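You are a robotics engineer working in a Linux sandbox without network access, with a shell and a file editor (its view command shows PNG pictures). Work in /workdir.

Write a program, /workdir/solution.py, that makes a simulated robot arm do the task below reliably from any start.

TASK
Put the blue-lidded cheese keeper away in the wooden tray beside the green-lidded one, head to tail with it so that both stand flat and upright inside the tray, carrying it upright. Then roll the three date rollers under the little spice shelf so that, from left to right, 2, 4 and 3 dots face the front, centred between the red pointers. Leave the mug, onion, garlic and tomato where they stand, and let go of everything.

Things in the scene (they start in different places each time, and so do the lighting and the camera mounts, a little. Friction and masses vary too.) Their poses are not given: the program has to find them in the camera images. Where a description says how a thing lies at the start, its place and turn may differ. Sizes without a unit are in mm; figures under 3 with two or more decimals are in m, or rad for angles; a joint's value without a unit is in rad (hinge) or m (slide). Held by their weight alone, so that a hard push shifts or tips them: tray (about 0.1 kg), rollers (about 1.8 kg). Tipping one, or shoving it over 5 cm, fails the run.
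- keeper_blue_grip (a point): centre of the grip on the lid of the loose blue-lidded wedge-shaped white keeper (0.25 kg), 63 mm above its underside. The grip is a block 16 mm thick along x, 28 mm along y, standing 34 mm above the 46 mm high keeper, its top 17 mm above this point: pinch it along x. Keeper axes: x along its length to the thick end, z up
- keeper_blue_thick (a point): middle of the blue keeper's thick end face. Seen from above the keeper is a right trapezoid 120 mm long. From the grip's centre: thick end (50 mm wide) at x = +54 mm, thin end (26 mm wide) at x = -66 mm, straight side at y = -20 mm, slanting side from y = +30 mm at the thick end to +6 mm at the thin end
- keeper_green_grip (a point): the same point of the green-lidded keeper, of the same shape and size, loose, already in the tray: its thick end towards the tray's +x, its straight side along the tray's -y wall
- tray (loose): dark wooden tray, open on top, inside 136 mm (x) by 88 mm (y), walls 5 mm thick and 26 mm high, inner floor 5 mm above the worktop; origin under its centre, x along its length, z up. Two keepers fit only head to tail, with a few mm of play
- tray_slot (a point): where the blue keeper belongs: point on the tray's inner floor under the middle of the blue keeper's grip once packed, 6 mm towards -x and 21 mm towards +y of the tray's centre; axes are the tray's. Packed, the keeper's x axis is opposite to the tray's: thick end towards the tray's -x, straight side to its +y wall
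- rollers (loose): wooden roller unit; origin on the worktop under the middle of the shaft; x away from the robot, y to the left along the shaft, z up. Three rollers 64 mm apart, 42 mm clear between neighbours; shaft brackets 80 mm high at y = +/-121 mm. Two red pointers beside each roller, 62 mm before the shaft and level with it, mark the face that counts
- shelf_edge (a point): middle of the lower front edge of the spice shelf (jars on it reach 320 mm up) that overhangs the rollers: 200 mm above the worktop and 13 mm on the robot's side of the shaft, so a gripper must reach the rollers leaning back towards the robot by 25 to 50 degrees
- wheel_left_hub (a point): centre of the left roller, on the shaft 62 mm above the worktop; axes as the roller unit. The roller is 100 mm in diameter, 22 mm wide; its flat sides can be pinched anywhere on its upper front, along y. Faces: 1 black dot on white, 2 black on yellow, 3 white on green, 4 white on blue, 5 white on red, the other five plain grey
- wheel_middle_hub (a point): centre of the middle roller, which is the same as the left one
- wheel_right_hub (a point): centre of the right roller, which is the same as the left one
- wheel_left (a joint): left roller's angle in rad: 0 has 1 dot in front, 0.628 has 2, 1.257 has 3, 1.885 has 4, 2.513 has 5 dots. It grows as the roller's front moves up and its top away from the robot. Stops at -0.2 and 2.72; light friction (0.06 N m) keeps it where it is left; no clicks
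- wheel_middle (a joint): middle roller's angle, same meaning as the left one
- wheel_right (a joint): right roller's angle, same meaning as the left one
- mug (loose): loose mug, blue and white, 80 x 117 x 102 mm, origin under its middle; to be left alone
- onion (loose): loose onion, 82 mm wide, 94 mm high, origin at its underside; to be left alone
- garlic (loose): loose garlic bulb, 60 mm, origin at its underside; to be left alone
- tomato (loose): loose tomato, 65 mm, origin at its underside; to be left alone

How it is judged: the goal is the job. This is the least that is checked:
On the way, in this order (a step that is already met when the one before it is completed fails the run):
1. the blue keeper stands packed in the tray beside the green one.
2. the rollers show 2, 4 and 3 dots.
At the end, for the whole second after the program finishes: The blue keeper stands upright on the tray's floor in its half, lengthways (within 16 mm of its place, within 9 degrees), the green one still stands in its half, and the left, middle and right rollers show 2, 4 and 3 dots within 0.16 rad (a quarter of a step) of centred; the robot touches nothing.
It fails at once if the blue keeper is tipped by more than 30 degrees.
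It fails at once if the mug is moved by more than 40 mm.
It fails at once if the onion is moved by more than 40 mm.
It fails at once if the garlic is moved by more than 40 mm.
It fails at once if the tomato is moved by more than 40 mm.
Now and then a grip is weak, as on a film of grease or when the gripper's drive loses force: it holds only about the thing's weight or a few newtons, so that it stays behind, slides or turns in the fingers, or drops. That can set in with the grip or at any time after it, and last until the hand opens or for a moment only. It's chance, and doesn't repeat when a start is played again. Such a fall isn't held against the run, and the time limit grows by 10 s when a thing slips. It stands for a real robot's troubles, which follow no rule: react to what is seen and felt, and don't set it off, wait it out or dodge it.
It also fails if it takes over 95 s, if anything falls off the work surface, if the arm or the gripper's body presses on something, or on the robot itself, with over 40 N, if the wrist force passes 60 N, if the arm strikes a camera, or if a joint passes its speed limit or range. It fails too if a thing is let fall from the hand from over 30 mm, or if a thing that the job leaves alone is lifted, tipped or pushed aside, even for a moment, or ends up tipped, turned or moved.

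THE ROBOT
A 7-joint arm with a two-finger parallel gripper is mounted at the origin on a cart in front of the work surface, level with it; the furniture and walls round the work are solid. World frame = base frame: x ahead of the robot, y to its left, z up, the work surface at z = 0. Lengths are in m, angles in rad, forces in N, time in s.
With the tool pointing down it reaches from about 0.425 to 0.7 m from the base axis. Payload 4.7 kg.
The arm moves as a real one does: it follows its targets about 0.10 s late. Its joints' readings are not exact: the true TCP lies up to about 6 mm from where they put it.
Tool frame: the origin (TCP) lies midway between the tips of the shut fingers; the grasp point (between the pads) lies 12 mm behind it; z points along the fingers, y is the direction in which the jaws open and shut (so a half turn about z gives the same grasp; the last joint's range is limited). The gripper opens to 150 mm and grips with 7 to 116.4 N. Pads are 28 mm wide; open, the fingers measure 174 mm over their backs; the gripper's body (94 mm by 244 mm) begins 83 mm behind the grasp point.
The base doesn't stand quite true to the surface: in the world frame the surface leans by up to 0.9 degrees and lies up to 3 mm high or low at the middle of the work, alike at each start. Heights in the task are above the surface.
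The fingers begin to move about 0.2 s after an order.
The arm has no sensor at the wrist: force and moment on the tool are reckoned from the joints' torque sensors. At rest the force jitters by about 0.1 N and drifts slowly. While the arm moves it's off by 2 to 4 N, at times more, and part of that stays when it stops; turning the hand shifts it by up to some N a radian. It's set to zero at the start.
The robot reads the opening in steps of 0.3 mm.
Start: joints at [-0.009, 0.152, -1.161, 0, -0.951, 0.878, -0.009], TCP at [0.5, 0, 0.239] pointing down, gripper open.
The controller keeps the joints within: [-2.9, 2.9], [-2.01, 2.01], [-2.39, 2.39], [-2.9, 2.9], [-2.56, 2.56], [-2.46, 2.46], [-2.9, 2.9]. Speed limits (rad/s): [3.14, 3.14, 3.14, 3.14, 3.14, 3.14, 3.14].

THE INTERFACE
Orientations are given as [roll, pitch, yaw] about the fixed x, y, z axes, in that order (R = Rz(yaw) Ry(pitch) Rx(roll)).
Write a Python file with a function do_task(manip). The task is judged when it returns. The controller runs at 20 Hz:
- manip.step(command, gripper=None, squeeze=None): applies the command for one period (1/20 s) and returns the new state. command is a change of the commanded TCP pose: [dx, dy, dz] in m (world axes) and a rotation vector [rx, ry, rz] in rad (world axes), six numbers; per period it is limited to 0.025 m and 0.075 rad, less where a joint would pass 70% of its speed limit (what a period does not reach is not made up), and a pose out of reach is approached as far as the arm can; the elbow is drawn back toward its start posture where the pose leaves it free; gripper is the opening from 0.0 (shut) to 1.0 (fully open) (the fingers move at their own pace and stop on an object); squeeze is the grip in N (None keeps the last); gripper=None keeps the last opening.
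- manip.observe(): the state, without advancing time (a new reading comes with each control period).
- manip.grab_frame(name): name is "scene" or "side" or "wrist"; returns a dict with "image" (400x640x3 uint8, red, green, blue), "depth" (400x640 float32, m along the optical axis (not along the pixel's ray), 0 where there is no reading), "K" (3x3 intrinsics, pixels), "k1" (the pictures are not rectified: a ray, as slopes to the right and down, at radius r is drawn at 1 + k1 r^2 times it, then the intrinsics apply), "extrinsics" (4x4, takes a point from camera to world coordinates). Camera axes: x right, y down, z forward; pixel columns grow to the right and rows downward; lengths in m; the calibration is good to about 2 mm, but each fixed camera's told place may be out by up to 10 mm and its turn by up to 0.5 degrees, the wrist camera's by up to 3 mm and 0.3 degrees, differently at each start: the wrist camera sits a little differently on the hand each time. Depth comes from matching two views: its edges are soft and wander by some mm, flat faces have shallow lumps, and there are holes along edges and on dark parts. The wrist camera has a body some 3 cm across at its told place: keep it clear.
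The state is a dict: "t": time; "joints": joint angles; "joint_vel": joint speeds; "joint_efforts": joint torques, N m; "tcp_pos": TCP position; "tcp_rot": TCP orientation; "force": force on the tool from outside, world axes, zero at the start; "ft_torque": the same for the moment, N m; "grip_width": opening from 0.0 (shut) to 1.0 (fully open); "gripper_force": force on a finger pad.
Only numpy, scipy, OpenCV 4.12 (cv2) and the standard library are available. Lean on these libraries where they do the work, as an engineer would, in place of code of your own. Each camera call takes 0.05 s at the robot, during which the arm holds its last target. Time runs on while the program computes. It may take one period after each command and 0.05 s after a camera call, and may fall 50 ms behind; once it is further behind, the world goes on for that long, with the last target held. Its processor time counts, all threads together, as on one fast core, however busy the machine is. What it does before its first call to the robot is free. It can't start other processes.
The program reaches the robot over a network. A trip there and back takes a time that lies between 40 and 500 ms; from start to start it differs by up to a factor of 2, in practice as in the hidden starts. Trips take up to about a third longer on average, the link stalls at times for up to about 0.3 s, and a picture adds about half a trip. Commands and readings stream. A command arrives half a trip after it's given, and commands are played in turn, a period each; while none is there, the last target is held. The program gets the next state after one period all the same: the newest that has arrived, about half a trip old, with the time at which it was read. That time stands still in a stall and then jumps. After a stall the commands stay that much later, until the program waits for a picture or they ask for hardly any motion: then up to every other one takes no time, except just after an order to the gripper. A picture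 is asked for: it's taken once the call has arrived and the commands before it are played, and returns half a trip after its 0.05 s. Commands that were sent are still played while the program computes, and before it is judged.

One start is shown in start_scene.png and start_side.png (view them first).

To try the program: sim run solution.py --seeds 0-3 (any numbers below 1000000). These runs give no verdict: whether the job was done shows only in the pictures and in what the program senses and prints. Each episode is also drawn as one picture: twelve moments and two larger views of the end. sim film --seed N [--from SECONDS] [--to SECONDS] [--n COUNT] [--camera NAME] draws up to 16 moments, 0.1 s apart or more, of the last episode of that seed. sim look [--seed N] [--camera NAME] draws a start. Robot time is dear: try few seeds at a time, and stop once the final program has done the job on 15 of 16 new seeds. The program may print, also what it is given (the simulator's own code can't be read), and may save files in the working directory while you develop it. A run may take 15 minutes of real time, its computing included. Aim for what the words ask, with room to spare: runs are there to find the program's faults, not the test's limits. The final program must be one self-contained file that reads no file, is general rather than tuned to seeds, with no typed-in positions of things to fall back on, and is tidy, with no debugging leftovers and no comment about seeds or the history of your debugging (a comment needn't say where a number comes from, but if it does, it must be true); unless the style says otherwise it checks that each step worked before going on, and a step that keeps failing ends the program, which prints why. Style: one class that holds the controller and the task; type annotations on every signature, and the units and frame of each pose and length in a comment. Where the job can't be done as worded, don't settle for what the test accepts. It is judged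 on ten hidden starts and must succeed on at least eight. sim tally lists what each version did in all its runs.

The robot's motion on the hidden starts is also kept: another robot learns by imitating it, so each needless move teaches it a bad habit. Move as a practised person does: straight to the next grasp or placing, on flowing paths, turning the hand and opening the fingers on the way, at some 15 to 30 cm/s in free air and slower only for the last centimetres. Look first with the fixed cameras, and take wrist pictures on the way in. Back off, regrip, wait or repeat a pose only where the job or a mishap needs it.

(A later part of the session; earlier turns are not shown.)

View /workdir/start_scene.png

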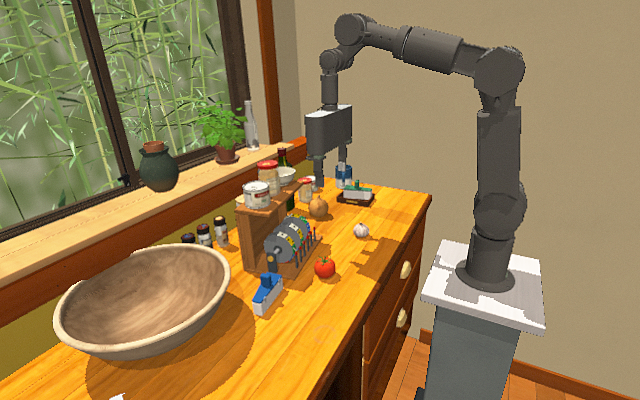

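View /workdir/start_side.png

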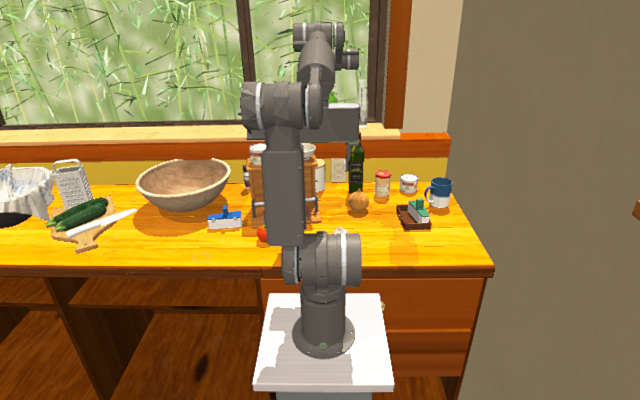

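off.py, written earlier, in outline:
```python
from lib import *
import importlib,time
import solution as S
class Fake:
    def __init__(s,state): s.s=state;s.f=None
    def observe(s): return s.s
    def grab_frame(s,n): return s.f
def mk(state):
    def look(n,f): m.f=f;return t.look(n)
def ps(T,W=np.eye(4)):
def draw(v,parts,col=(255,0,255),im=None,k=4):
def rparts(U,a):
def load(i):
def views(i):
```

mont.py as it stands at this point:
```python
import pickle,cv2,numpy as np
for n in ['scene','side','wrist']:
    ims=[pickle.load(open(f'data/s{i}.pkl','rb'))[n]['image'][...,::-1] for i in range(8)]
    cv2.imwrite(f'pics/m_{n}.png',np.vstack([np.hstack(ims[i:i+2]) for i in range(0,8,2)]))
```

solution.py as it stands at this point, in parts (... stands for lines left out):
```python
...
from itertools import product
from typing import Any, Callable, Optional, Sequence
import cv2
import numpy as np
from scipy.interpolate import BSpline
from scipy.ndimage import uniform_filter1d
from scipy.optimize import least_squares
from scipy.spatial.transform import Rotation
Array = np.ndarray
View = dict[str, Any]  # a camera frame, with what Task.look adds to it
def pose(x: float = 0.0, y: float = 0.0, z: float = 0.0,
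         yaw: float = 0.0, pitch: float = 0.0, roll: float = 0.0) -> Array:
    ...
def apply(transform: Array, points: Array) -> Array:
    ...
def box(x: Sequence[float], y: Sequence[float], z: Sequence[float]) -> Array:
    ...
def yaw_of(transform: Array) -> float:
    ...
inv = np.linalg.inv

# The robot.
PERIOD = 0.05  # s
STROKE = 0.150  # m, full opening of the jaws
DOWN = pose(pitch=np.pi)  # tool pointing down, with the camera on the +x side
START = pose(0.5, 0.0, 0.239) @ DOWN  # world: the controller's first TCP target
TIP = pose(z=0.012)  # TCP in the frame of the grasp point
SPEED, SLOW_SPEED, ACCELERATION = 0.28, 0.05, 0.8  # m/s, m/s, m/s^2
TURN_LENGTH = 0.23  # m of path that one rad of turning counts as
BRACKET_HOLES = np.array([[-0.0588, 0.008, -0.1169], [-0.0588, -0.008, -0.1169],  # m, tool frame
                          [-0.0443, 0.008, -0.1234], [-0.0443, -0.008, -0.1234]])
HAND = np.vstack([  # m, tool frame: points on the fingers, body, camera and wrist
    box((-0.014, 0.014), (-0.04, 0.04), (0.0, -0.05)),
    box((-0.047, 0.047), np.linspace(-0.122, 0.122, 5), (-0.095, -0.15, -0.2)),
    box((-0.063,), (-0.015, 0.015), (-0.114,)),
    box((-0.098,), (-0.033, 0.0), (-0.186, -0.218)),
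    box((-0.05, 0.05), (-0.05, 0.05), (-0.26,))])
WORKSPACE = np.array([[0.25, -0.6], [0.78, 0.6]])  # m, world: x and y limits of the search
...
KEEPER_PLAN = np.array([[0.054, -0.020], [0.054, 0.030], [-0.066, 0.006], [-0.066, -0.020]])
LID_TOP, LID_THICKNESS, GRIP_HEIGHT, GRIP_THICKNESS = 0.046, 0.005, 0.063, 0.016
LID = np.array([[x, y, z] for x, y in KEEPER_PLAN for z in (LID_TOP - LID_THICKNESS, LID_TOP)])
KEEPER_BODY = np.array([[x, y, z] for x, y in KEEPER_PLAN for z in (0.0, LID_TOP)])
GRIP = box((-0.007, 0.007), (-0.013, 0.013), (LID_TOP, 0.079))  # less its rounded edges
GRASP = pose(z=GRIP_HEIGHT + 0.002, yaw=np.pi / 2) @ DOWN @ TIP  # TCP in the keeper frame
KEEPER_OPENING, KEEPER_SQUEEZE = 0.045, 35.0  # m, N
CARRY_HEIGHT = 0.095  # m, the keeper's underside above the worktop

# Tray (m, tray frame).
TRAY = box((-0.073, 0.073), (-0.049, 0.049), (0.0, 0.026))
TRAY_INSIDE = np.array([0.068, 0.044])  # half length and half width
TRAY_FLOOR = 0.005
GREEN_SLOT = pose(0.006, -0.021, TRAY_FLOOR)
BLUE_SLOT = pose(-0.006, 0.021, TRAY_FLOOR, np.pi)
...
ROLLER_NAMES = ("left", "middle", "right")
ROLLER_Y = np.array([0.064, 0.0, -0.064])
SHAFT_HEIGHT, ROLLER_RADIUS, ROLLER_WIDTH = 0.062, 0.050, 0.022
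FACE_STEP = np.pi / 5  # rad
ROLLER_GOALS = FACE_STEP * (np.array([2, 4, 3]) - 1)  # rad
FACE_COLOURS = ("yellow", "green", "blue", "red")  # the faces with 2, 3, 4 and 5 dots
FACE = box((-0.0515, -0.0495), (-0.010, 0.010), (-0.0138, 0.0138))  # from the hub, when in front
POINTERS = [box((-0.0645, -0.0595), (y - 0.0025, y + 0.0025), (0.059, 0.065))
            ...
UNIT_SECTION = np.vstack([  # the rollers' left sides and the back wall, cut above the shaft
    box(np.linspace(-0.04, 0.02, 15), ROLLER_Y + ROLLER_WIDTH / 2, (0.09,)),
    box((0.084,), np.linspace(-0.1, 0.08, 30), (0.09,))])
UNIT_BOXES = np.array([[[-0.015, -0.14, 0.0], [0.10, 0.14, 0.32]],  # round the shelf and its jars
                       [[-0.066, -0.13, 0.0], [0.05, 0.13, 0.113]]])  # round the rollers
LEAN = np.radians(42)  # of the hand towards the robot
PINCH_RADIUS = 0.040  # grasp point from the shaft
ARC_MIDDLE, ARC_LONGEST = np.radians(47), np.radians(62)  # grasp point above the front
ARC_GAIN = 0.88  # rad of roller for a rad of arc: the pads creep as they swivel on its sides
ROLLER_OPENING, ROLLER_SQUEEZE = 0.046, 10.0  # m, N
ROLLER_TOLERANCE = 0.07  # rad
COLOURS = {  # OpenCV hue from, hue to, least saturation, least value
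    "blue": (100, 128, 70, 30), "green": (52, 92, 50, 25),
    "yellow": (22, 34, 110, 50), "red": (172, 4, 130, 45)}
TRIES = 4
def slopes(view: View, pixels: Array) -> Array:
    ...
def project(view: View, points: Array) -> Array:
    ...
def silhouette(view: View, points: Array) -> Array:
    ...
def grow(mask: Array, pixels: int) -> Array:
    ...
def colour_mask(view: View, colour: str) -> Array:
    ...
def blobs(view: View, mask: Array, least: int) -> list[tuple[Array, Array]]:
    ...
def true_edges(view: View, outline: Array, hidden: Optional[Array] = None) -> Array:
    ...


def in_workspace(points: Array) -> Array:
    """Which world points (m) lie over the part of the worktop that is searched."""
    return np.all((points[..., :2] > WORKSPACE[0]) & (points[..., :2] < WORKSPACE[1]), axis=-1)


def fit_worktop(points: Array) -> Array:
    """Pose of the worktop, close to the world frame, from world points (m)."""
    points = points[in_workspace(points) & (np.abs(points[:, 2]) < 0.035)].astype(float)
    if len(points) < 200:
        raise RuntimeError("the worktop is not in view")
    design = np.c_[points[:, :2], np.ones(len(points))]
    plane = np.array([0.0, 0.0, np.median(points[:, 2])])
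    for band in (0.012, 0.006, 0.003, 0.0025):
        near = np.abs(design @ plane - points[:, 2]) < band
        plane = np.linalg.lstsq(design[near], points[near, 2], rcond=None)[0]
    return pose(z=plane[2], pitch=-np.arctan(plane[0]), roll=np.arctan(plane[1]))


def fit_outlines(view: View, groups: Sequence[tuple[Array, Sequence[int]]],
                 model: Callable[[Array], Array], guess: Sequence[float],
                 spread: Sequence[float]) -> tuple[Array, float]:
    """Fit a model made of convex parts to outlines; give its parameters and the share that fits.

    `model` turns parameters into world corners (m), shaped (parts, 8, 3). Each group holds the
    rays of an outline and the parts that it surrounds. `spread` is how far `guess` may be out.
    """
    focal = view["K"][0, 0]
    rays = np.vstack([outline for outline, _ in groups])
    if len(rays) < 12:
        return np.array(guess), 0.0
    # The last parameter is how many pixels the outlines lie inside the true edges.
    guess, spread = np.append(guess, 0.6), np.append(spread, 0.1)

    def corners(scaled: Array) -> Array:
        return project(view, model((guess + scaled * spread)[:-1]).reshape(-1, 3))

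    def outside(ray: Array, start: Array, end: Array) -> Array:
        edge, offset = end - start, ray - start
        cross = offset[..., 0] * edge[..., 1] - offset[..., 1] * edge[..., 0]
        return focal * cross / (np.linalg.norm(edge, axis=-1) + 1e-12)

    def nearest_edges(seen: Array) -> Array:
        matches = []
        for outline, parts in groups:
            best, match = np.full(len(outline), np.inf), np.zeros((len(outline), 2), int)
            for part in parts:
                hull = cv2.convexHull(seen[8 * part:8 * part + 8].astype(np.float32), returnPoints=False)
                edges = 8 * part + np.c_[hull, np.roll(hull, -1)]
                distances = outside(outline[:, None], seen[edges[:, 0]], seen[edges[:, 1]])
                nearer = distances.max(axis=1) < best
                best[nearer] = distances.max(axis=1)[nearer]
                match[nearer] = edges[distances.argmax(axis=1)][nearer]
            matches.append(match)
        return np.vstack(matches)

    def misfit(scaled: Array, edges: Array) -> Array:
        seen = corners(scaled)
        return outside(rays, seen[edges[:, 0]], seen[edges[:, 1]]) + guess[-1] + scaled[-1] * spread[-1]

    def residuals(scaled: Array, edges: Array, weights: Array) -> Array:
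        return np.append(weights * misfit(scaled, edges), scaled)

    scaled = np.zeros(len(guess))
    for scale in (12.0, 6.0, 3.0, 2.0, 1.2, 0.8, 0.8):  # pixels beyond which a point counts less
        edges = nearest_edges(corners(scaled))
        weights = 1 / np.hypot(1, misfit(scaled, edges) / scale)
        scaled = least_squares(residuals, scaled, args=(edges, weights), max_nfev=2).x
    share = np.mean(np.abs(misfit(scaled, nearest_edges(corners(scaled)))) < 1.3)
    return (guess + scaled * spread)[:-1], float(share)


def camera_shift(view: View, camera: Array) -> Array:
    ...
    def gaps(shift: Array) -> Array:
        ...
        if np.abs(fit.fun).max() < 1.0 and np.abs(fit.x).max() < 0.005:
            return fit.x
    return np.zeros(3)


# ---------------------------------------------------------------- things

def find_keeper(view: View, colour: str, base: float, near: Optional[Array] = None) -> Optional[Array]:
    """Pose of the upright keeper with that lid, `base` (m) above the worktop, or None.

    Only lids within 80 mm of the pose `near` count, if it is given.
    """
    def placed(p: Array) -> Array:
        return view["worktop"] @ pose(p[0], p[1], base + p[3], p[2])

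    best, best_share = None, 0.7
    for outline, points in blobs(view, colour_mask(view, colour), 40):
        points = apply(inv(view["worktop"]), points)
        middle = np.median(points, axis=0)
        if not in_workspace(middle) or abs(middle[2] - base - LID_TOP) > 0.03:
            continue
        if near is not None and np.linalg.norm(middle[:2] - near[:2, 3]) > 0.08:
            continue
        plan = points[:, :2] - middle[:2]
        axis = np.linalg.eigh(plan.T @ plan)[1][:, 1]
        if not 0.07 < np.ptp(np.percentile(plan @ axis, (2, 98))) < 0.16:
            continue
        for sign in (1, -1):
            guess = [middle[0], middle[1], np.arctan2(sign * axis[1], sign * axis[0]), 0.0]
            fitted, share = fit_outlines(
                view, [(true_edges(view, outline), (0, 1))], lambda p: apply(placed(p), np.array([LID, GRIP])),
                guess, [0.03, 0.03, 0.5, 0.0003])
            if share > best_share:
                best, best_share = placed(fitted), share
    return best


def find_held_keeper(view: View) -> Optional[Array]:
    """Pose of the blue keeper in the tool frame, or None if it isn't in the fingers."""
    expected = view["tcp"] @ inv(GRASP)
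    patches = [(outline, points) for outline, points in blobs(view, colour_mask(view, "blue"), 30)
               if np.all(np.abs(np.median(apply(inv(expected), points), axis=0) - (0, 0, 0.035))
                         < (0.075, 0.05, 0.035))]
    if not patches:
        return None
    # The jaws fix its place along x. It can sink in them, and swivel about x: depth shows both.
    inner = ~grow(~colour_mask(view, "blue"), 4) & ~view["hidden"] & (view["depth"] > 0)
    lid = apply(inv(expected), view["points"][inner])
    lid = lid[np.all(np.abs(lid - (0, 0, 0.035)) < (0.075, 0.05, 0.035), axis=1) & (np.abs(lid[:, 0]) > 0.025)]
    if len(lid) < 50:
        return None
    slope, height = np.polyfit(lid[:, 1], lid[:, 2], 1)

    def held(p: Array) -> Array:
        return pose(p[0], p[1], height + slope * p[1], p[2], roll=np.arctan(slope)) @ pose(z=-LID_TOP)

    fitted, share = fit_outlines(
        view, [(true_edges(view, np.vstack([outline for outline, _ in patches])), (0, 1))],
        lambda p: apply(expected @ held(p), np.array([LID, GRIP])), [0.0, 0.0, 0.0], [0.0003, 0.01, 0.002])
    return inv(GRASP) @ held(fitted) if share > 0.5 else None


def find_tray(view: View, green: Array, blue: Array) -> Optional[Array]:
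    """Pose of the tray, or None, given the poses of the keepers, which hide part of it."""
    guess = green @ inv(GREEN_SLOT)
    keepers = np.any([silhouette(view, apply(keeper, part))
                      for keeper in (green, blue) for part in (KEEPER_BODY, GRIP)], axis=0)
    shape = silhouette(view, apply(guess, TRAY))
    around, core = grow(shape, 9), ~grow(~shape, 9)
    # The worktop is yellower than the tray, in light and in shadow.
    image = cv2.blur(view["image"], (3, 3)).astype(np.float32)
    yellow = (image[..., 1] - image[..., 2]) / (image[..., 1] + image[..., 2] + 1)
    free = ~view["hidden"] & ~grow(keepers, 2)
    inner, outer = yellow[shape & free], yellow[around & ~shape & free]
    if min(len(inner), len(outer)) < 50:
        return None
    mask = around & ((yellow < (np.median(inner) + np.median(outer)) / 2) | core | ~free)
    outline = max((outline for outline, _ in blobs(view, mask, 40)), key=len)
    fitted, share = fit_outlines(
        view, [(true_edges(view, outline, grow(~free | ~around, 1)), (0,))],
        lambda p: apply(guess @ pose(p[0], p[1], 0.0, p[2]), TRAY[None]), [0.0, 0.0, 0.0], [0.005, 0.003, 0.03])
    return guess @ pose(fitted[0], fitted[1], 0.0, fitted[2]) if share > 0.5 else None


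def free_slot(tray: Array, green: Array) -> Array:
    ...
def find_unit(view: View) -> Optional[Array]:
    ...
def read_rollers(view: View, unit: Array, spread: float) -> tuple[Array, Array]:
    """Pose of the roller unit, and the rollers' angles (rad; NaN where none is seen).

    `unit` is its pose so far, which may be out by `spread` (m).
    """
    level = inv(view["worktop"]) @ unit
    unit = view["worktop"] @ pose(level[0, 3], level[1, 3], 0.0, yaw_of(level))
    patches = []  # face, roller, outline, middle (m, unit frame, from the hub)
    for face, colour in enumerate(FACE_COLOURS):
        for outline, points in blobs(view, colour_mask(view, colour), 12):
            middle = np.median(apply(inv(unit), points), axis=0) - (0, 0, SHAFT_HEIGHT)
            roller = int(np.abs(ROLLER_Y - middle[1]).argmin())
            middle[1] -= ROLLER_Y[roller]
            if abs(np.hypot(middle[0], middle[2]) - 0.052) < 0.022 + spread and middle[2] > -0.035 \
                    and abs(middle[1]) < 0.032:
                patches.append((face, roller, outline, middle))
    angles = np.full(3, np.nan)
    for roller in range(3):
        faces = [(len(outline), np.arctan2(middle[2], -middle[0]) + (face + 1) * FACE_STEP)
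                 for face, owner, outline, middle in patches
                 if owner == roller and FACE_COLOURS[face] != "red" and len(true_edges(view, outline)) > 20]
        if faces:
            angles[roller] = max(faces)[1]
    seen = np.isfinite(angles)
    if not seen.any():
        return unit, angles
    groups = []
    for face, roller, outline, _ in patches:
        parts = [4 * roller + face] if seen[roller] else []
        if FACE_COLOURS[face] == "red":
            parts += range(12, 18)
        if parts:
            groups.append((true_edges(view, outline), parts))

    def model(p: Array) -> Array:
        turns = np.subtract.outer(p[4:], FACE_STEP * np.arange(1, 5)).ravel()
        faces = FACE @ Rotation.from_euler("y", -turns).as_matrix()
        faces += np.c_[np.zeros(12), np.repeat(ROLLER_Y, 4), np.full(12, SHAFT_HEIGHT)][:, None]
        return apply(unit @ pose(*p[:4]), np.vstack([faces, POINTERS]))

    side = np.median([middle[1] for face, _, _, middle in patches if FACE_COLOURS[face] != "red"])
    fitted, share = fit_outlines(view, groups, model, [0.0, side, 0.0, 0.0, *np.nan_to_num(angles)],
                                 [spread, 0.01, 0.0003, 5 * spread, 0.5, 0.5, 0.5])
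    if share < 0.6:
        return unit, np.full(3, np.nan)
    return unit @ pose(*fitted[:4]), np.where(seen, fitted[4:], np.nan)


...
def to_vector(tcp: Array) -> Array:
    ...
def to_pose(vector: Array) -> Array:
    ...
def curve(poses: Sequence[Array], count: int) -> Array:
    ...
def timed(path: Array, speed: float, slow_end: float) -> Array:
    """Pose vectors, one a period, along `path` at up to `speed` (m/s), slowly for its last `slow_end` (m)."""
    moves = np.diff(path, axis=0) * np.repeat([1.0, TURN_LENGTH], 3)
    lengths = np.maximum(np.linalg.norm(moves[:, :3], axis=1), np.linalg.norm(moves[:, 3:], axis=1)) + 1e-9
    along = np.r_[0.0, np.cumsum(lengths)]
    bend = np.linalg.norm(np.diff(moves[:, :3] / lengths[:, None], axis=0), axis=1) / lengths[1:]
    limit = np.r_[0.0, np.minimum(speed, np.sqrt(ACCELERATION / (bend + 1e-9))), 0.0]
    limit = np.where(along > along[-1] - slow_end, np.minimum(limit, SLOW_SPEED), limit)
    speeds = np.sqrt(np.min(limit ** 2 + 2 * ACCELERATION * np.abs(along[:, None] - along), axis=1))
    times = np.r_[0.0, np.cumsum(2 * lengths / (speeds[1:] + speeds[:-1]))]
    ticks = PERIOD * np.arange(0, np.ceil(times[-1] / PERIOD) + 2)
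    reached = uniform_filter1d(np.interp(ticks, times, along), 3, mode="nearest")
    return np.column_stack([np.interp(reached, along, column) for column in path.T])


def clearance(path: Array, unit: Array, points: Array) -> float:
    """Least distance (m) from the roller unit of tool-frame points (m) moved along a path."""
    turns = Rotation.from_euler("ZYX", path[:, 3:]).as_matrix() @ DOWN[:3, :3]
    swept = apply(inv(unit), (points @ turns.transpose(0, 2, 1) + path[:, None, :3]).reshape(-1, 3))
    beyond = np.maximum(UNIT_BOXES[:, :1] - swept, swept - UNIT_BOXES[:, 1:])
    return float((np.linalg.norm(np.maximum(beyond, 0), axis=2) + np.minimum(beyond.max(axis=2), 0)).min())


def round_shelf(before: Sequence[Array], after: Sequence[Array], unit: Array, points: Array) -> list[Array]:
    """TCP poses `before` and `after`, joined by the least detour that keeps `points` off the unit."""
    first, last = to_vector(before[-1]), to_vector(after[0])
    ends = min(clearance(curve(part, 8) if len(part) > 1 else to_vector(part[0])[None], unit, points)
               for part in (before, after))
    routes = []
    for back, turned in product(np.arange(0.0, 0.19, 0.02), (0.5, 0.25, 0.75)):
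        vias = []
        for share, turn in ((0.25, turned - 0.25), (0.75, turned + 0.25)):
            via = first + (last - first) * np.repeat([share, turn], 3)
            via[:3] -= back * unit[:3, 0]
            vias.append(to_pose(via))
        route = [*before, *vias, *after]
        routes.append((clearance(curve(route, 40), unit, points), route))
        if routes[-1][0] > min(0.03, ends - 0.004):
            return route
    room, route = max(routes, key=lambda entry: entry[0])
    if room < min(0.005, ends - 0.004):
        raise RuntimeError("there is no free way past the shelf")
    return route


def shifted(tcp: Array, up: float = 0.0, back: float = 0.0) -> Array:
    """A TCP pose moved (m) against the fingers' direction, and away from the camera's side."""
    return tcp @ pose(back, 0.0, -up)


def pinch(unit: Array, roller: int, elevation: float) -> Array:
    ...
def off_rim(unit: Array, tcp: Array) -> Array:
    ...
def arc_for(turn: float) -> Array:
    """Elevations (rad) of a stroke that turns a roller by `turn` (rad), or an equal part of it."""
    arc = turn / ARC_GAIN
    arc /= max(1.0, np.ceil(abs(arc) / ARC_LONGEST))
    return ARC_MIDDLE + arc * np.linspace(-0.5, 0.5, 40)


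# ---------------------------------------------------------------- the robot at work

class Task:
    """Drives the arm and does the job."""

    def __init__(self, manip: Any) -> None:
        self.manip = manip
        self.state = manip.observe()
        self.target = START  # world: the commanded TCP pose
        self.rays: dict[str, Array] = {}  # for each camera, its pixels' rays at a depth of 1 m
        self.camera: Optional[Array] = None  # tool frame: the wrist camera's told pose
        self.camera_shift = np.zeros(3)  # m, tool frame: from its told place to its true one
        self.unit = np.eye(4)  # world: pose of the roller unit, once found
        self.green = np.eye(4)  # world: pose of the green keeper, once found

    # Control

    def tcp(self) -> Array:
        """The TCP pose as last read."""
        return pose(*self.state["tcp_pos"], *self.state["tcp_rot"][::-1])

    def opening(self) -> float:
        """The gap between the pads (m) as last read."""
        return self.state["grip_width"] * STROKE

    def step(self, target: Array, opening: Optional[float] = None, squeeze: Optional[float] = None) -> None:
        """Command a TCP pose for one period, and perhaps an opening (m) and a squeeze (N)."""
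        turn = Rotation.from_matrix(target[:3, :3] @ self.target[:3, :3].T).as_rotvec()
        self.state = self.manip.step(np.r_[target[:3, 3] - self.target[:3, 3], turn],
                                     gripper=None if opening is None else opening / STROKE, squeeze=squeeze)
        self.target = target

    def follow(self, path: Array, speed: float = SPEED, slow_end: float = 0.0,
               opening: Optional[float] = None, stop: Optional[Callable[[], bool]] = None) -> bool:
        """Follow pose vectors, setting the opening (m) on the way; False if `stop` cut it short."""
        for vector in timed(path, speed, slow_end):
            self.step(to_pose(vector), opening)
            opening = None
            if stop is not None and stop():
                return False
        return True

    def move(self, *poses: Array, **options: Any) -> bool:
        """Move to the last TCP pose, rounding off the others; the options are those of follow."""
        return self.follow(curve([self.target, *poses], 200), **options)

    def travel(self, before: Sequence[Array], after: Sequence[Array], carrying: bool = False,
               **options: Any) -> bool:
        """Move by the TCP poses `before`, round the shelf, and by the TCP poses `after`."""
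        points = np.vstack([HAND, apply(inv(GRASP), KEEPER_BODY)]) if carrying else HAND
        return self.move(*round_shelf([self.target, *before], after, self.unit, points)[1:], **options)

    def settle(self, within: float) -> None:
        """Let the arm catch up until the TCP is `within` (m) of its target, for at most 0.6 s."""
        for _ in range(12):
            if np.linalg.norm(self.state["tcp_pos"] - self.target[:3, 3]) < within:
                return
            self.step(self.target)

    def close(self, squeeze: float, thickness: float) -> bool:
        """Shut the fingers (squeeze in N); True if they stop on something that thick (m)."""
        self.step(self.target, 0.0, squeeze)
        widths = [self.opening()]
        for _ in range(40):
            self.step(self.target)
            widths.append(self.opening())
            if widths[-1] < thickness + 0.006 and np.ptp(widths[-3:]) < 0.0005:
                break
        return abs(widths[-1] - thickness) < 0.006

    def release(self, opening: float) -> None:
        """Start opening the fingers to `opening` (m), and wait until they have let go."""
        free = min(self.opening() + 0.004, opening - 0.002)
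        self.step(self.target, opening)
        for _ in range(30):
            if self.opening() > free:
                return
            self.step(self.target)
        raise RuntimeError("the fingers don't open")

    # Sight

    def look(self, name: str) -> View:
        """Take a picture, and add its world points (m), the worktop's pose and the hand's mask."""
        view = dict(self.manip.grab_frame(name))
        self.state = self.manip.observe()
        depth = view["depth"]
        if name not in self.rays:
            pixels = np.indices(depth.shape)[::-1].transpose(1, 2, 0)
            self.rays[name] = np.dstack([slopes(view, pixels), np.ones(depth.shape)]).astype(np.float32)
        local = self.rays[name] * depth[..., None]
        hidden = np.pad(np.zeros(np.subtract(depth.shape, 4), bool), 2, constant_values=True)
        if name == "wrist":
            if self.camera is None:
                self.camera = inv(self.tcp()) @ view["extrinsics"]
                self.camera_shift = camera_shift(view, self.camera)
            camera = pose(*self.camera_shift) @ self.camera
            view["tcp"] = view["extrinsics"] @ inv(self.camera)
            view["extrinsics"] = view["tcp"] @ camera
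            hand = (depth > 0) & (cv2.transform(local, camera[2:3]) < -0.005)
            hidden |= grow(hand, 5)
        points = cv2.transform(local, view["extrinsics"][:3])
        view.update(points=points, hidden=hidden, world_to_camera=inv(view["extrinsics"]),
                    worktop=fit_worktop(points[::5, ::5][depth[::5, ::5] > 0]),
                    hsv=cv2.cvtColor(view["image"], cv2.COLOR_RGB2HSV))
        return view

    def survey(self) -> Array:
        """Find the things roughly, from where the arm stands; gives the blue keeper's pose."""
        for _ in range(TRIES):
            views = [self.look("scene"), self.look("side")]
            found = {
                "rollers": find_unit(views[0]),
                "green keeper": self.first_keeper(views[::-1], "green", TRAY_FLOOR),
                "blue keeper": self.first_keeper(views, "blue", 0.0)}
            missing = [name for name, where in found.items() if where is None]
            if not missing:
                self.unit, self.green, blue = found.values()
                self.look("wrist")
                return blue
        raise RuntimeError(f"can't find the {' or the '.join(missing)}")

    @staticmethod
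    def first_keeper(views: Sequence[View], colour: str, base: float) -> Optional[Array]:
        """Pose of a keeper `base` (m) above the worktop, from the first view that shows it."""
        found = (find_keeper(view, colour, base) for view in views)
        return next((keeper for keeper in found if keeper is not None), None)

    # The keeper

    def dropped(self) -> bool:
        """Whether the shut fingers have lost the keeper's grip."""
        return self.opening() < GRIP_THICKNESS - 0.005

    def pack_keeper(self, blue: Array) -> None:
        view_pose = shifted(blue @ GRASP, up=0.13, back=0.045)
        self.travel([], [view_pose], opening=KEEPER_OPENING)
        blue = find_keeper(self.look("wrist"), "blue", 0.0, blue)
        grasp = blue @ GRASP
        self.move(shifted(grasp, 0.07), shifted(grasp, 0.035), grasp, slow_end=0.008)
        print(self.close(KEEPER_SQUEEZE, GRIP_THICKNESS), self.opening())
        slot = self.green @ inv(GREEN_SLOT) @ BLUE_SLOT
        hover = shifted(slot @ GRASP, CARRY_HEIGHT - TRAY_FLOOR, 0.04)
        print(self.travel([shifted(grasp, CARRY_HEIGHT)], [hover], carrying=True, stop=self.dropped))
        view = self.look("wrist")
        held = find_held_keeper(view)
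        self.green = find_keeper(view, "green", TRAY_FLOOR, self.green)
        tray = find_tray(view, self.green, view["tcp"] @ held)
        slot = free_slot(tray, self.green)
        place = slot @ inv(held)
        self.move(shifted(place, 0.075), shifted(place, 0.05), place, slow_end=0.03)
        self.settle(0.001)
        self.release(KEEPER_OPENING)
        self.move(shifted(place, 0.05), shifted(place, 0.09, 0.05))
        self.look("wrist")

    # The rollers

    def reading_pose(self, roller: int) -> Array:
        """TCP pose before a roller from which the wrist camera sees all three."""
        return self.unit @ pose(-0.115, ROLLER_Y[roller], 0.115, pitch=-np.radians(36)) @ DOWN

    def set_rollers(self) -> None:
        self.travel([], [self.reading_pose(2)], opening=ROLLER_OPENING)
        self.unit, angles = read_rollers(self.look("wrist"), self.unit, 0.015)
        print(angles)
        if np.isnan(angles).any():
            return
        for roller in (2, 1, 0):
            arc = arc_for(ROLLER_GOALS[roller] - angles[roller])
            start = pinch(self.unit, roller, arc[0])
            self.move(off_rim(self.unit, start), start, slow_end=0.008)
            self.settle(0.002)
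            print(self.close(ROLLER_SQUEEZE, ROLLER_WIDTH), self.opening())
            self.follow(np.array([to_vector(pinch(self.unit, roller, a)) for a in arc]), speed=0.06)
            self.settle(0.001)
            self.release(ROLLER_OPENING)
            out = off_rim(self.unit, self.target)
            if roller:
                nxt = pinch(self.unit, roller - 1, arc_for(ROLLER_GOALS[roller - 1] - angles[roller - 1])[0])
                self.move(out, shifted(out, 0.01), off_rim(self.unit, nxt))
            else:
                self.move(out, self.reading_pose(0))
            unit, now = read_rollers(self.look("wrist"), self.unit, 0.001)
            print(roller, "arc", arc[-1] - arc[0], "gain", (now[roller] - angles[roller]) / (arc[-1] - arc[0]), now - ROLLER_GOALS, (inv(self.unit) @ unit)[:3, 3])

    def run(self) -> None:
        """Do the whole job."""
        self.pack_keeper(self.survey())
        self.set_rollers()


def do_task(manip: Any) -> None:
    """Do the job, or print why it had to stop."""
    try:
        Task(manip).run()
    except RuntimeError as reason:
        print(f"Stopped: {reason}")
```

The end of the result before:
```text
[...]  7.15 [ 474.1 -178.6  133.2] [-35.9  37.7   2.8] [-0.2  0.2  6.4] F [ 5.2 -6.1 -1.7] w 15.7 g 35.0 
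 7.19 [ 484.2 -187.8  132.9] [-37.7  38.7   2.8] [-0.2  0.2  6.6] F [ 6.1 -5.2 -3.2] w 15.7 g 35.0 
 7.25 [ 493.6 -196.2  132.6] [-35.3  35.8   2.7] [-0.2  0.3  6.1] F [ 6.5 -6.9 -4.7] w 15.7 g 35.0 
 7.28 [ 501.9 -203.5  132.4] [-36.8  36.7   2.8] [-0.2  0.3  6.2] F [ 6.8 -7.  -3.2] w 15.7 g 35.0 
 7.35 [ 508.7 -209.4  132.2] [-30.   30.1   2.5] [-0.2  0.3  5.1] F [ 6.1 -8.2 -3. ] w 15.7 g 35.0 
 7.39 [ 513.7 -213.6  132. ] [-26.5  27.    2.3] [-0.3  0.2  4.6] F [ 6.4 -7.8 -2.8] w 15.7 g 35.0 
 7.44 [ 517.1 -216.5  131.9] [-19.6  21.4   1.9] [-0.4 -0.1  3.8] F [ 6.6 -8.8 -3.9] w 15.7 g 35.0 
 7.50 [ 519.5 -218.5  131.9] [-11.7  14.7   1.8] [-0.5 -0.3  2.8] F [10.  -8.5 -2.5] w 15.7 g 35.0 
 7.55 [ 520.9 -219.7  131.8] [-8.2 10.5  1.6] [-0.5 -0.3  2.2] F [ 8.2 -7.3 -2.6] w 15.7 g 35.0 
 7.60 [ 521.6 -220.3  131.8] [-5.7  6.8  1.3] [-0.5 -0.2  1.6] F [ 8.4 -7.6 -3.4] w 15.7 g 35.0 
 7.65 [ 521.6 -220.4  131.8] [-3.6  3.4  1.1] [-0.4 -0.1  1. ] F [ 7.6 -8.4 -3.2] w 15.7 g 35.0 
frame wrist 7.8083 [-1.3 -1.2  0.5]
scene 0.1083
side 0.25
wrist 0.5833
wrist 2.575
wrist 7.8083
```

```bash
cd /workdir; python3 - <<'E'
s=open('solution.py').read()
def between(a,b,new):
    global s
    i=s.index(a);j=s.index(b,i);s=s[:i]+new+s[j:]
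def rep(a,b):
    global s
    assert s.count(a)==1,(a,s.count(a));s=s.replace(a,b)
rep('SPEED, SLOW_SPEED, ACCELERATION = 0.28, 0.05, 0.8  # m/s, m/s, m/s^2','''SPEED, NEAR_SPEED, SLOW_SPEED = 0.28, 0.16, 0.06  # m/s: free air, close to things, last centimetres
ACCELERATION, CORNERING = 0.6, 0.45  # m/s^2, along and across the path: more makes the arm swing''')
rep('np.sqrt(ACCELERATION / (bend','np.sqrt(CORNERING / (bend')
between('def find_keeper','def find_held_keeper','''def lid_plane(view: View, outline: Array, level: Array) -> Array:
    """The frame `level`, tilted and raised to fit a lid's depth if the keeper isn't standing on it."""
    inside = cv2.drawContours(np.zeros(view["depth"].shape, np.uint8), [outline], 0, 1, -1) > 0
    lid = apply(inv(level), view["points"][~grow(~inside, 3) & ~view["hidden"] & (view["depth"] > 0)])[::3]
    if len(lid) < 100 or np.mean(np.abs(lid[:, 2] - LID_TOP) < 0.004) > 0.6:
        return level
    middle = np.median(lid, axis=0)
    slope_x, slope_y, rise = robust_plane(lid - middle)
    return level @ pose(*middle[:2], middle[2] + rise, 0.0, -np.arctan(slope_x), np.arctan(slope_y)) \\
        @ pose(-middle[0], -middle[1], -LID_TOP)


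def find_keeper(view: View, colour: str, base: float, near: Optional[Array] = None) -> Optional[Array]:
    """Pose of the keeper with that lid, expected to stand `base` (m) above the worktop, or None.

    Only lids within 0.12 m of the pose `near` count, if it is given. The wrist camera also
    measures a keeper that stands higher, or aslant.
    """
    best, best_share = None, 0.7
    for outline, points in blobs(view, colour_mask(view, colour), 40):
        level = view["worktop"] @ pose(z=base)
        middle = np.median(points, axis=0)
        rays = true_edges(view, outline)
        if not in_workspace(middle) or not 0.02 < apply(inv(level), middle)[2] < 0.11 \\
                or len(rays) < 0.6 * len(outline) \\
                or (near is not None and np.linalg.norm(middle[:2] - near[:2, 3]) > 0.12):
            continue
        if "tcp" in view:
            level = lid_plane(view, outline, level)
        middle = apply(inv(level), middle)
        plan = apply(inv(level), points)[:, :2] - middle[:2]
        axis = np.linalg.eigh(plan.T @ plan)[1][:, 1]
        if not 0.07 < np.ptp(np.percentile(plan @ axis, (2, 98))) < 0.16 or abs(middle[2] - LID_TOP) > 0.02:
            continue
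        for sign in (1, -1):
            fitted, share = fit_outlines(
                view, [(rays, (0, 1))], lambda p: apply(level @ pose(*p), np.array([LID, GRIP])),
                [middle[0], middle[1], 0.0, np.arctan2(sign * axis[1], sign * axis[0])], [0.03, 0.03, 0.0003, 0.5])
            if share > best_share:
                best, best_share = level @ pose(*fitted), share
    return best


''')
rep('''    slope, height = np.polyfit(lid[:, 1], lid[:, 2], 1)
''','''    lid[:, 0] = 0.0
    _, slope, height = robust_plane(lid)
''')
between('def fit_worktop','def fit_outlines','''def robust_plane(points: Array) -> Array:
    """Slope along x, slope along y and height (m) of the plane that most of the points (m) lie in."""
    design = np.c_[points[:, :2], np.ones(len(points))].astype(float)
    plane = np.array([0.0, 0.0, np.median(points[:, 2])])
    for scale in (0.012, 0.006, 0.004, 0.003, 0.002, 0.002):  # m
        weights = 1 / (1 + ((design @ plane - points[:, 2]) / scale) ** 2)
        plane = np.linalg.lstsq(design * weights[:, None], points[:, 2] * weights, rcond=None)[0]
    return plane


def fit_worktop(points: Array) -> Array:
    """Pose of the worktop, close to the world frame, from world points (m)."""
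    points = points[in_workspace(points) & (np.abs(points[:, 2]) < 0.035)]
    if len(points) < 100:
        raise RuntimeError("the worktop is not in view")
    slope_x, slope_y, height = robust_plane(points)
    return pose(z=height, pitch=-np.arctan(slope_x), roll=np.arctan(slope_y))


def stood_on(worktop: Array, thing: Array, base: float = 0.0) -> Array:
    """A thing's pose, made to stand level and `base` (m) above the pose `worktop`."""
    local = inv(worktop) @ thing
    return worktop @ pose(local[0, 3], local[1, 3], base, yaw_of(local))


''')
rep('''    level = inv(view["worktop"]) @ unit
    unit = view["worktop"] @ pose(level[0, 3], level[1, 3], 0.0, yaw_of(level))
''','''    unit = stood_on(view["worktop"], unit)
''')
between('def curve','def timed','''def curve(vectors: Sequence[Array], count: int = 200) -> Array:
    """Pose vectors along a curve from the first of `vectors` to the last that rounds off the others."""
    degree = min(2, len(vectors) - 1)
    knots = np.r_[np.zeros(degree), np.linspace(0, 1, len(vectors) - degree + 1), np.ones(degree)]
    return BSpline(knots, vectors, degree)(np.linspace(0, 1, count))


''')
between('def round_shelf','def shifted','''def round_shelf(before: Sequence[Array], after: Sequence[Array], unit: Array, points: Array) -> Array:
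    """A short path by the TCP poses `before` and `after` that keeps tool-frame `points` (m) off the unit."""
    head, tail = [to_vector(tcp) for tcp in before], [to_vector(tcp) for tcp in after]
    at_ends = clearance(np.array(head + tail), unit, points)
    routes = []
    backs = np.arange(0.0, 0.2, 0.03)  # m towards the robot
    for early, late, turned in product(backs, backs, (0.5, 0.25, 0.75)):
        shares = np.repeat([[0.25, turned - 0.25], [0.75, turned + 0.25]], 3, axis=1)
        vias = head[-1] + (tail[0] - head[-1]) * shares
        vias[:, :3] -= np.outer((early, late), unit[:3, 0])
        legs = np.diff(np.vstack([head[-1], vias, tail[0]])[:, :3], axis=0)
        routes.append((np.linalg.norm(legs, axis=1).sum() + 0.04 * abs(turned - 0.5), [*head, *vias, *tail]))
    best, best_room = None, min(0.008, at_ends - 0.004)
    for _, route in sorted(routes, key=lambda entry: entry[0]):
        room = clearance(curve(route, 36), unit, points)
        if room > best_room:
            best, best_room = route, room
            if room > min(0.03, at_ends - 0.004):
                break
    if best is None:
        raise RuntimeError("there is no free way past the shelf")
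    return curve(best)


''')
between('    def move(self','    def settle','''    def move(self, *poses: Array, **options: Any) -> bool:
        """Move to the last TCP pose, rounding off the others; the options are those of follow."""
        return self.follow(curve([to_vector(tcp) for tcp in (self.target, *poses)]), **options)

    def travel(self, *poses: Array, opening: float) -> None:
        """Move the empty hand by the TCP poses, and round the shelf to the last, at an opening (m)."""
        self.follow(round_shelf([self.target, *poses[:-1]], poses[-1:], self.unit, HAND), opening=opening)

''')
between('    def close(self','    def release','''    def gripped(self, thickness: float) -> bool:
        """Wait for the closing fingers to stop; True if they do so on something that thick (m)."""
        widths = [self.opening()]
        for _ in range(30):
            self.step(self.target)
            widths.append(self.opening())
            if widths[-1] < thickness + 0.006 and abs(widths[-1] - widths[-2]) < 0.0007:
                break
        return abs(widths[-1] - thickness) < 0.006

''')
between('    def survey','def do_task','''    def survey(self) -> Array:
        """Find the things roughly, from where the arm stands; gives the blue keeper's pose."""
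        for _ in range(TRIES):
            scene, side, wrist = self.look("scene"), self.look("side"), self.look("wrist")
            found = {"rollers": find_unit(scene),
                     "green keeper": first_keeper([wrist, side, scene], "green", TRAY_FLOOR),
                     "blue keeper": first_keeper([scene, side, wrist], "blue", 0.0)}
            missing = [name for name, where in found.items() if where is None]
            if not missing:
                self.worktop = wrist["worktop"]
                self.unit = stood_on(self.worktop, found["rollers"])
                self.green = stood_on(self.worktop, found["green keeper"], TRAY_FLOOR)
                return stood_on(self.worktop, found["blue keeper"])
        raise RuntimeError(f"can't find the {' or the '.join(missing)}")

    # The keeper

    def dropped(self) -> bool:
        """Whether the shut fingers have lost the keeper's grip."""
        return self.opening() < GRIP_THICKNESS - 0.005

    def hover_pose(self) -> Array:
        """TCP pose that holds the keeper just short of its place, with the tray in view."""
        slot = self.green @ inv(GREEN_SLOT) @ BLUE_SLOT
        return shifted(slot @ GRASP, up=CARRY_HEIGHT - TRAY_FLOOR, back=0.018)

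    def sight_keeper(self, rough: Array) -> Optional[Array]:
        """Go to the blue keeper at the pose `rough`; gives its exact pose, or None if it isn't there."""
        vantage = shifted(rough @ GRASP, up=0.13, back=0.038)
        rise = [shifted(self.target, up=0.06)] if self.target[2, 3] < 0.12 else []
        self.travel(*rise, vantage, opening=KEEPER_OPENING)
        return find_keeper(self.look("wrist"), "blue", 0.0, rough)

    def fetch_keeper(self, blue: Array) -> bool:
        """Take the blue keeper from the pose `blue` to the tray; False if the grip misses or loses it."""
        grasp = blue @ GRASP
        if clearance(to_vector(grasp)[None], self.unit, HAND) < -0.01:
            raise RuntimeError("the blue keeper stands too close to the shelf to be gripped")
        self.move(shifted(grasp, up=0.07), shifted(grasp, up=0.04), grasp, speed=0.2, slow_end=0.006)
        self.step(self.target, 0.0, KEEPER_SQUEEZE)
        path = round_shelf([grasp, pose(z=CARRY_HEIGHT + 0.02) @ grasp], [self.hover_pose()], self.unit,
                           np.vstack([HAND, apply(inv(GRASP), KEEPER_BODY)]))
        return self.gripped(GRIP_THICKNESS) and self.follow(path, stop=self.dropped)

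    def lower_keeper(self) -> bool:
        """Lower the held keeper into its place; False if it is lost on the way."""
        for _ in range(TRIES):
            view = self.look("wrist")
            held = find_held_keeper(view)
            green = find_keeper(view, "green", TRAY_FLOOR, self.green)
            if self.dropped():
                return False
            if held is not None and green is not None:
                self.green = green
                self.tray = find_tray(view, green, view["tcp"] @ held)
                place = free_slot(self.tray, green) @ inv(held)
                self.step(self.target)
                weight = self.state["force"][2]

                def blocked() -> bool:
                    return self.state["force"][2] - weight > BLOCKING_FORCE or self.dropped()

                arrived = self.move(pose(z=0.08) @ place, pose(z=0.06) @ place, place,
                                    speed=0.12, slow_end=0.04, stop=blocked)
                if self.dropped():
                    return False
                if arrived or self.state["tcp_pos"][2] - place[2, 3] < 0.008:
                    self.settle(0.0012)
                    return True
                print("The keeper met something on its way down; lifting it again.")
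                self.move(pose(z=0.06) @ self.target, self.hover_pose(), speed=NEAR_SPEED)
        raise RuntimeError("the blue keeper won't go into the tray")

    def is_packed(self, blue: Array) -> bool:
        """Whether the blue keeper, at the pose `blue`, stands on the tray's floor in its place."""
        offset = inv(self.tray @ BLUE_SLOT) @ blue
        return bool(np.linalg.norm(offset[:2, 3]) < 0.012 and abs(offset[2, 3]) < 0.008
                    and abs(yaw_of(offset)) < np.radians(6) and offset[2, 2] > np.cos(np.radians(5)))

    def pack_keeper(self, rough: Array) -> None:
        """Put the blue keeper, which is roughly at the pose `rough`, in the tray."""
        blue = self.sight_keeper(rough)
        for _ in range(TRIES):
            if blue is not None and self.fetch_keeper(blue) and self.lower_keeper():
                self.release(KEEPER_OPENING)
                rough = self.target @ inv(GRASP)
                self.move(shifted(self.target, up=0.06), shifted(self.target, up=0.1, back=0.04))
                blue = find_keeper(self.look("wrist"), "blue", TRAY_FLOOR, rough)
            else:
                print("The blue keeper is not in the hand; looking for it.")
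                rough = stood_on(self.worktop, self.tcp() @ inv(GRASP))
                self.release(KEEPER_OPENING)
                seen = first_keeper([self.look("scene"), self.look("side")], "blue", 0.0)
                blue = self.sight_keeper(rough if seen is None else stood_on(self.worktop, seen))
            if blue is not None and self.tray is not None and self.is_packed(blue):
                return
        raise RuntimeError("the blue keeper could not be packed")

    # The rollers

    def reading_pose(self, roller: int) -> Array:
        """TCP pose before a roller, from which the wrist camera sees all three."""
        return self.unit @ pose(-0.115, ROLLER_Y[roller], 0.115, pitch=-np.radians(36)) @ DOWN

    def read(self, spread: float) -> Array:
        """The rollers' angles (rad, NaN if unseen); renews the unit's pose, out by up to `spread` (m)."""
        self.unit, angles = read_rollers(self.look("wrist"), self.unit, spread)
        return angles

    def roll(self, roller: int, turn: float) -> None:
        """Pinch a roller, draw it round by `turn` (rad) or as far as one stroke goes, and let go."""
        stroke = [pinch(self.unit, roller, elevation) for elevation in arc_for(turn)]
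        self.move(off_rim(self.unit, stroke[0]), stroke[0], speed=NEAR_SPEED, slow_end=0.008, opening=ROLLER_OPENING)
        self.step(self.target, 0.0, ROLLER_SQUEEZE)
        if self.gripped(ROLLER_WIDTH):
            self.follow(np.array([to_vector(tcp) for tcp in stroke]), speed=SLOW_SPEED)
            self.settle(0.0015)
        self.release(ROLLER_OPENING)

    def set_rollers(self) -> None:
        """Set the rollers from right to left, checking each on the way to the next."""
        self.travel(self.reading_pose(2), opening=ROLLER_OPENING)
        angles = self.read(0.015)
        strokes = np.zeros(3, int)
        while True:
            if np.isnan(angles).any():
                angles = self.read(0.015)
            if np.isnan(angles).any():
                raise RuntimeError("can't read the rollers")
            turns = ROLLER_GOALS - angles
            print("turns", turns)
            wrong = np.flatnonzero(np.abs(turns) > ROLLER_TOLERANCE)
            if not len(wrong):
                return
            roller = wrong[-1]
            if strokes[roller] > TRIES:
                raise RuntimeError(f"the {ROLLER_NAMES[roller]} roller won't turn to its place")
            strokes[roller] += 1
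            self.roll(roller, turns[roller])
            clear = off_rim(self.unit, self.target)
            if roller - 1 in wrong:
                ready = off_rim(self.unit, pinch(self.unit, roller - 1, arc_for(turns[roller - 1])[0]))
                self.move(shifted(clear, up=0.006), ready, ready, speed=NEAR_SPEED)
                angles[roller] = self.read(0.001)[roller]
                if not np.isnan(angles[roller]):
                    continue
                clear = ready
            self.move(clear, self.reading_pose(roller))
            angles = self.read(0.002)

    def run(self) -> None:
        """Do the whole job."""
        self.pack_keeper(self.survey())
        self.set_rollers()


''')
rep('def find_held_keeper','''def first_keeper(views: Sequence[View], colour: str, base: float) -> Optional[Array]:
    """Pose of a keeper `base` (m) above the worktop, from the first view that shows it, or None."""
    found = (find_keeper(view, colour, base) for view in views)
    return next((keeper for keeper in found if keeper is not None), None)


def find_held_keeper''')
rep('''def find_tray(view: View, green: Array, blue: Array) -> Optional[Array]:
    """Pose of the tray, or None, given the poses of the keepers, which hide part of it."""
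    guess = green @ inv(GREEN_SLOT)''','''def find_tray(view: View, green: Array, blue: Array) -> Array:
    """Pose of the tray, given those of the keepers: from the green one's alone if its outline fails."""
    guess = green @ inv(GREEN_SLOT)''')
rep('''< 50:
        return None
    mask''','''< 50:
        return guess
    mask''')
rep('if share > 0.5 else None\n\n\ndef free_slot','if share > 0.5 else guess\n\n\ndef free_slot')
rep('''        self.unit = np.eye(4)''','''        self.worktop = np.eye(4)  # world: pose of the worktop, once found
        self.tray: Optional[Array] = None  # world: pose of the tray, once seen from close by
        self.unit = np.eye(4)''')
rep('CARRY_HEIGHT =','BLOCKING_FORCE = 9.0  # N upwards, beyond the force reading\'s errors\nCARRY_HEIGHT =')
open('solution.py','w').write(s)
E
cat > plan.py <<'E'
from off import *
for i in range(8):
    d=pickle.load(open(f'data/s{i}.pkl','rb'));t,look=mk(d['s']);t.manip.grab_frame=lambda n:d[n];t0=time.time()
    b=t.survey();print(i,round(time.time()-t0,2),ps(b),ps(t.green),ps(t.unit))
    g=b@S.GRASP;HK=np.vstack([S.HAND,S.apply(S.inv(S.GRASP),S.KEEPER_BODY)])
    for nm,be,af,pts in[('go',[S.START],[S.shifted(g,.13,.038)],S.HAND),('carry',[g,S.pose(z=.115)@g],[t.hover_pose()],HK),('roll',[S.shifted(t.hover_pose(),.01,.022)],[t.reading_pose(2)],S.HAND)]:
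        t0=time.time()
        try: p=S.round_shelf(be,af,t.unit,pts)
        except RuntimeError as e: print('   ',nm,e,S.clearance(np.array([S.to_vector(x) for x in be+af]),t.unit,pts));continue
        print('   ',nm,'cpu %.3f'%(time.time()-t0),'len %.2f straight %.2f'%(np.linalg.norm(np.diff(p[:,:3],axis=0),axis=1).sum(),np.linalg.norm(p[0,:3]-p[-1,:3])),'minx %.3f clr %.3f T %.1f'%(p[:,0].min(),S.clearance(p,t.unit,pts),len(S.timed(p,.28,0))*.05),np.degrees(p[[0,100,-1],3]).round())
E
OMP_NUM_THREADS=1 python3 plan.py
```

```text
0 0.26 [377.4 365.6   5.6 -66.1   0.7   0.1] [ 543.3 -307.6    1.5    6.5    0.1    0.7] [544.  141.    2.1  -6.    0.3   0.7]
    go cpu 0.004 len 0.38 straight 0.38 minx 0.343 clr 0.002 T 2.0 [ 0. 12. 24.]
    carry cpu 0.041 len 0.78 straight 0.64 minx 0.309 clr 0.033 T 3.6 [ 24.  -7. -84.]
    roll cpu 0.024 len 0.38 straight 0.33 minx 0.396 clr 0.036 T 2.1 [-84. -26.  -6.]
1 0.27 [ 539.4  337.9    6.5 -103.5    0.5   -0.4] [ 570.9 -301.9    5.1   -2.8    0.3    0.5] [607.   59.9   3.5  -4.    0.3   0.5]
    go cpu 0.004 len 0.35 straight 0.35 minx 0.500 clr 0.035 T 1.9 [  0.  -7. -13.]
    carry cpu 0.068 len 0.79 straight 0.59 minx 0.371 clr 0.004 T 3.6 [-13. -36. -93.]
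    roll cpu 0.038 len 0.35 straight 0.24 minx 0.406 clr 0.030 T 2.6 [-93. -71.  -4.]
2 0.26 [532.5 362.4   6.8 -58.    0.7   0.1] [ 542.1 -316.4    4.4   -9.9    0.4    0.6] [568.   48.    3.2  -4.    0.3   0.6]
    go cpu 0.013 len 0.37 straight 0.34 minx 0.441 clr 0.008 T 1.9 [ 0.  8. 32.]
    carry there is no free way past the shelf 0.04573226277781381
    roll cpu 0.043 len 0.36 straight 0.25 minx 0.372 clr 0.033 T 2.8 [-100.  -76.   -4.]
3 0.27 [536.2 232.    3.3 -87.    0.4  -0.2] [ 455.1 -392.9    4.8    5.7    0.1    0.4] [628.   -6.1   1.6  -8.    0.2   0.3]
    go cpu 0.005 len 0.23 straight 0.23 minx 0.499 clr 0.052 T 1.5 [0. 1. 3.]
    carry cpu 0.012 len 0.67 straight 0.58 minx 0.421 clr 0.033 T 3.2 [  3. -22. -84.]
    roll cpu 0.006 len 0.28 straight 0.27 minx 0.436 clr 0.030 T 1.8 [-84. -46.  -8.]
4 0.28 [368.1 368.8   6.  -98.5   0.5  -0.3] [ 543.4 -298.7    3.8   -3.8    0.3    0.5] [583.   75.    2.2   0.    0.3   0.5]
    go cpu 0.004 len 0.41 straight 0.41 minx 0.331 clr 0.025 T 2.1 [ 0. -4. -9.]
    carry cpu 0.034 len 0.75 straight 0.64 minx 0.347 clr 0.023 T 3.5 [ -9. -33. -94.]
    roll cpu 0.026 len 0.31 straight 0.24 minx 0.412 clr 0.030 T 2.5 [-94. -70.  -0.]
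5 0.23 [426.5 395.3   5.5 -54.4   0.5   0.1] [ 412.8 -229.7    5.5  -13.3    0.3    0.4] [634.   39.    2.  -18.    0.3   0.4]
    go cpu 0.006 len 0.39 straight 0.39 minx 0.396 clr 0.034 T 2.0 [ 0. 18. 36.]
    carry cpu 0.005 len 0.65 straight 0.57 minx 0.415 clr 0.030 T 3.1 [  36.   -4. -103.]
    roll cpu 0.008 len 0.19 straight 0.19 minx 0.419 clr 0.031 T 2.1 [-103.  -39.  -18.]
6 0.26 [431.5 389.    4.8 -61.2   0.6   0.1] [ 617.5 -209.9    2.9   -4.7    0.3    0.6] [558.9 147.1   1.7   0.    0.3   0.6]
    go cpu 0.004 len 0.39 straight 0.39 minx 0.399 clr 0.011 T 2.0 [ 0. 14. 29.]
    carry there is no free way past the shelf 0.021652818239656348
    roll cpu 0.104 len 0.46 straight 0.27 minx 0.339 clr 0.015 T 2.9 [-95. -71.  -0.]
7 0.24 [432.6 394.1   5.8 -67.2   0.5  -0.2] [ 546.  -369.6    4.4    9.4    0.3    0.5] [610.  191.9   3.2   0.    0.4   0.4]
    go cpu 0.004 len 0.39 straight 0.39 minx 0.399 clr 0.050 T 2.0 [ 0. 11. 23.]
    carry cpu 0.007 len 0.80 straight 0.72 minx 0.428 clr 0.041 T 3.6 [ 23.  -7. -81.]
    roll cpu 0.005 len 0.42 straight 0.42 minx 0.483 clr 0.031 T 2.1 [-81. -40.  -0.]
```

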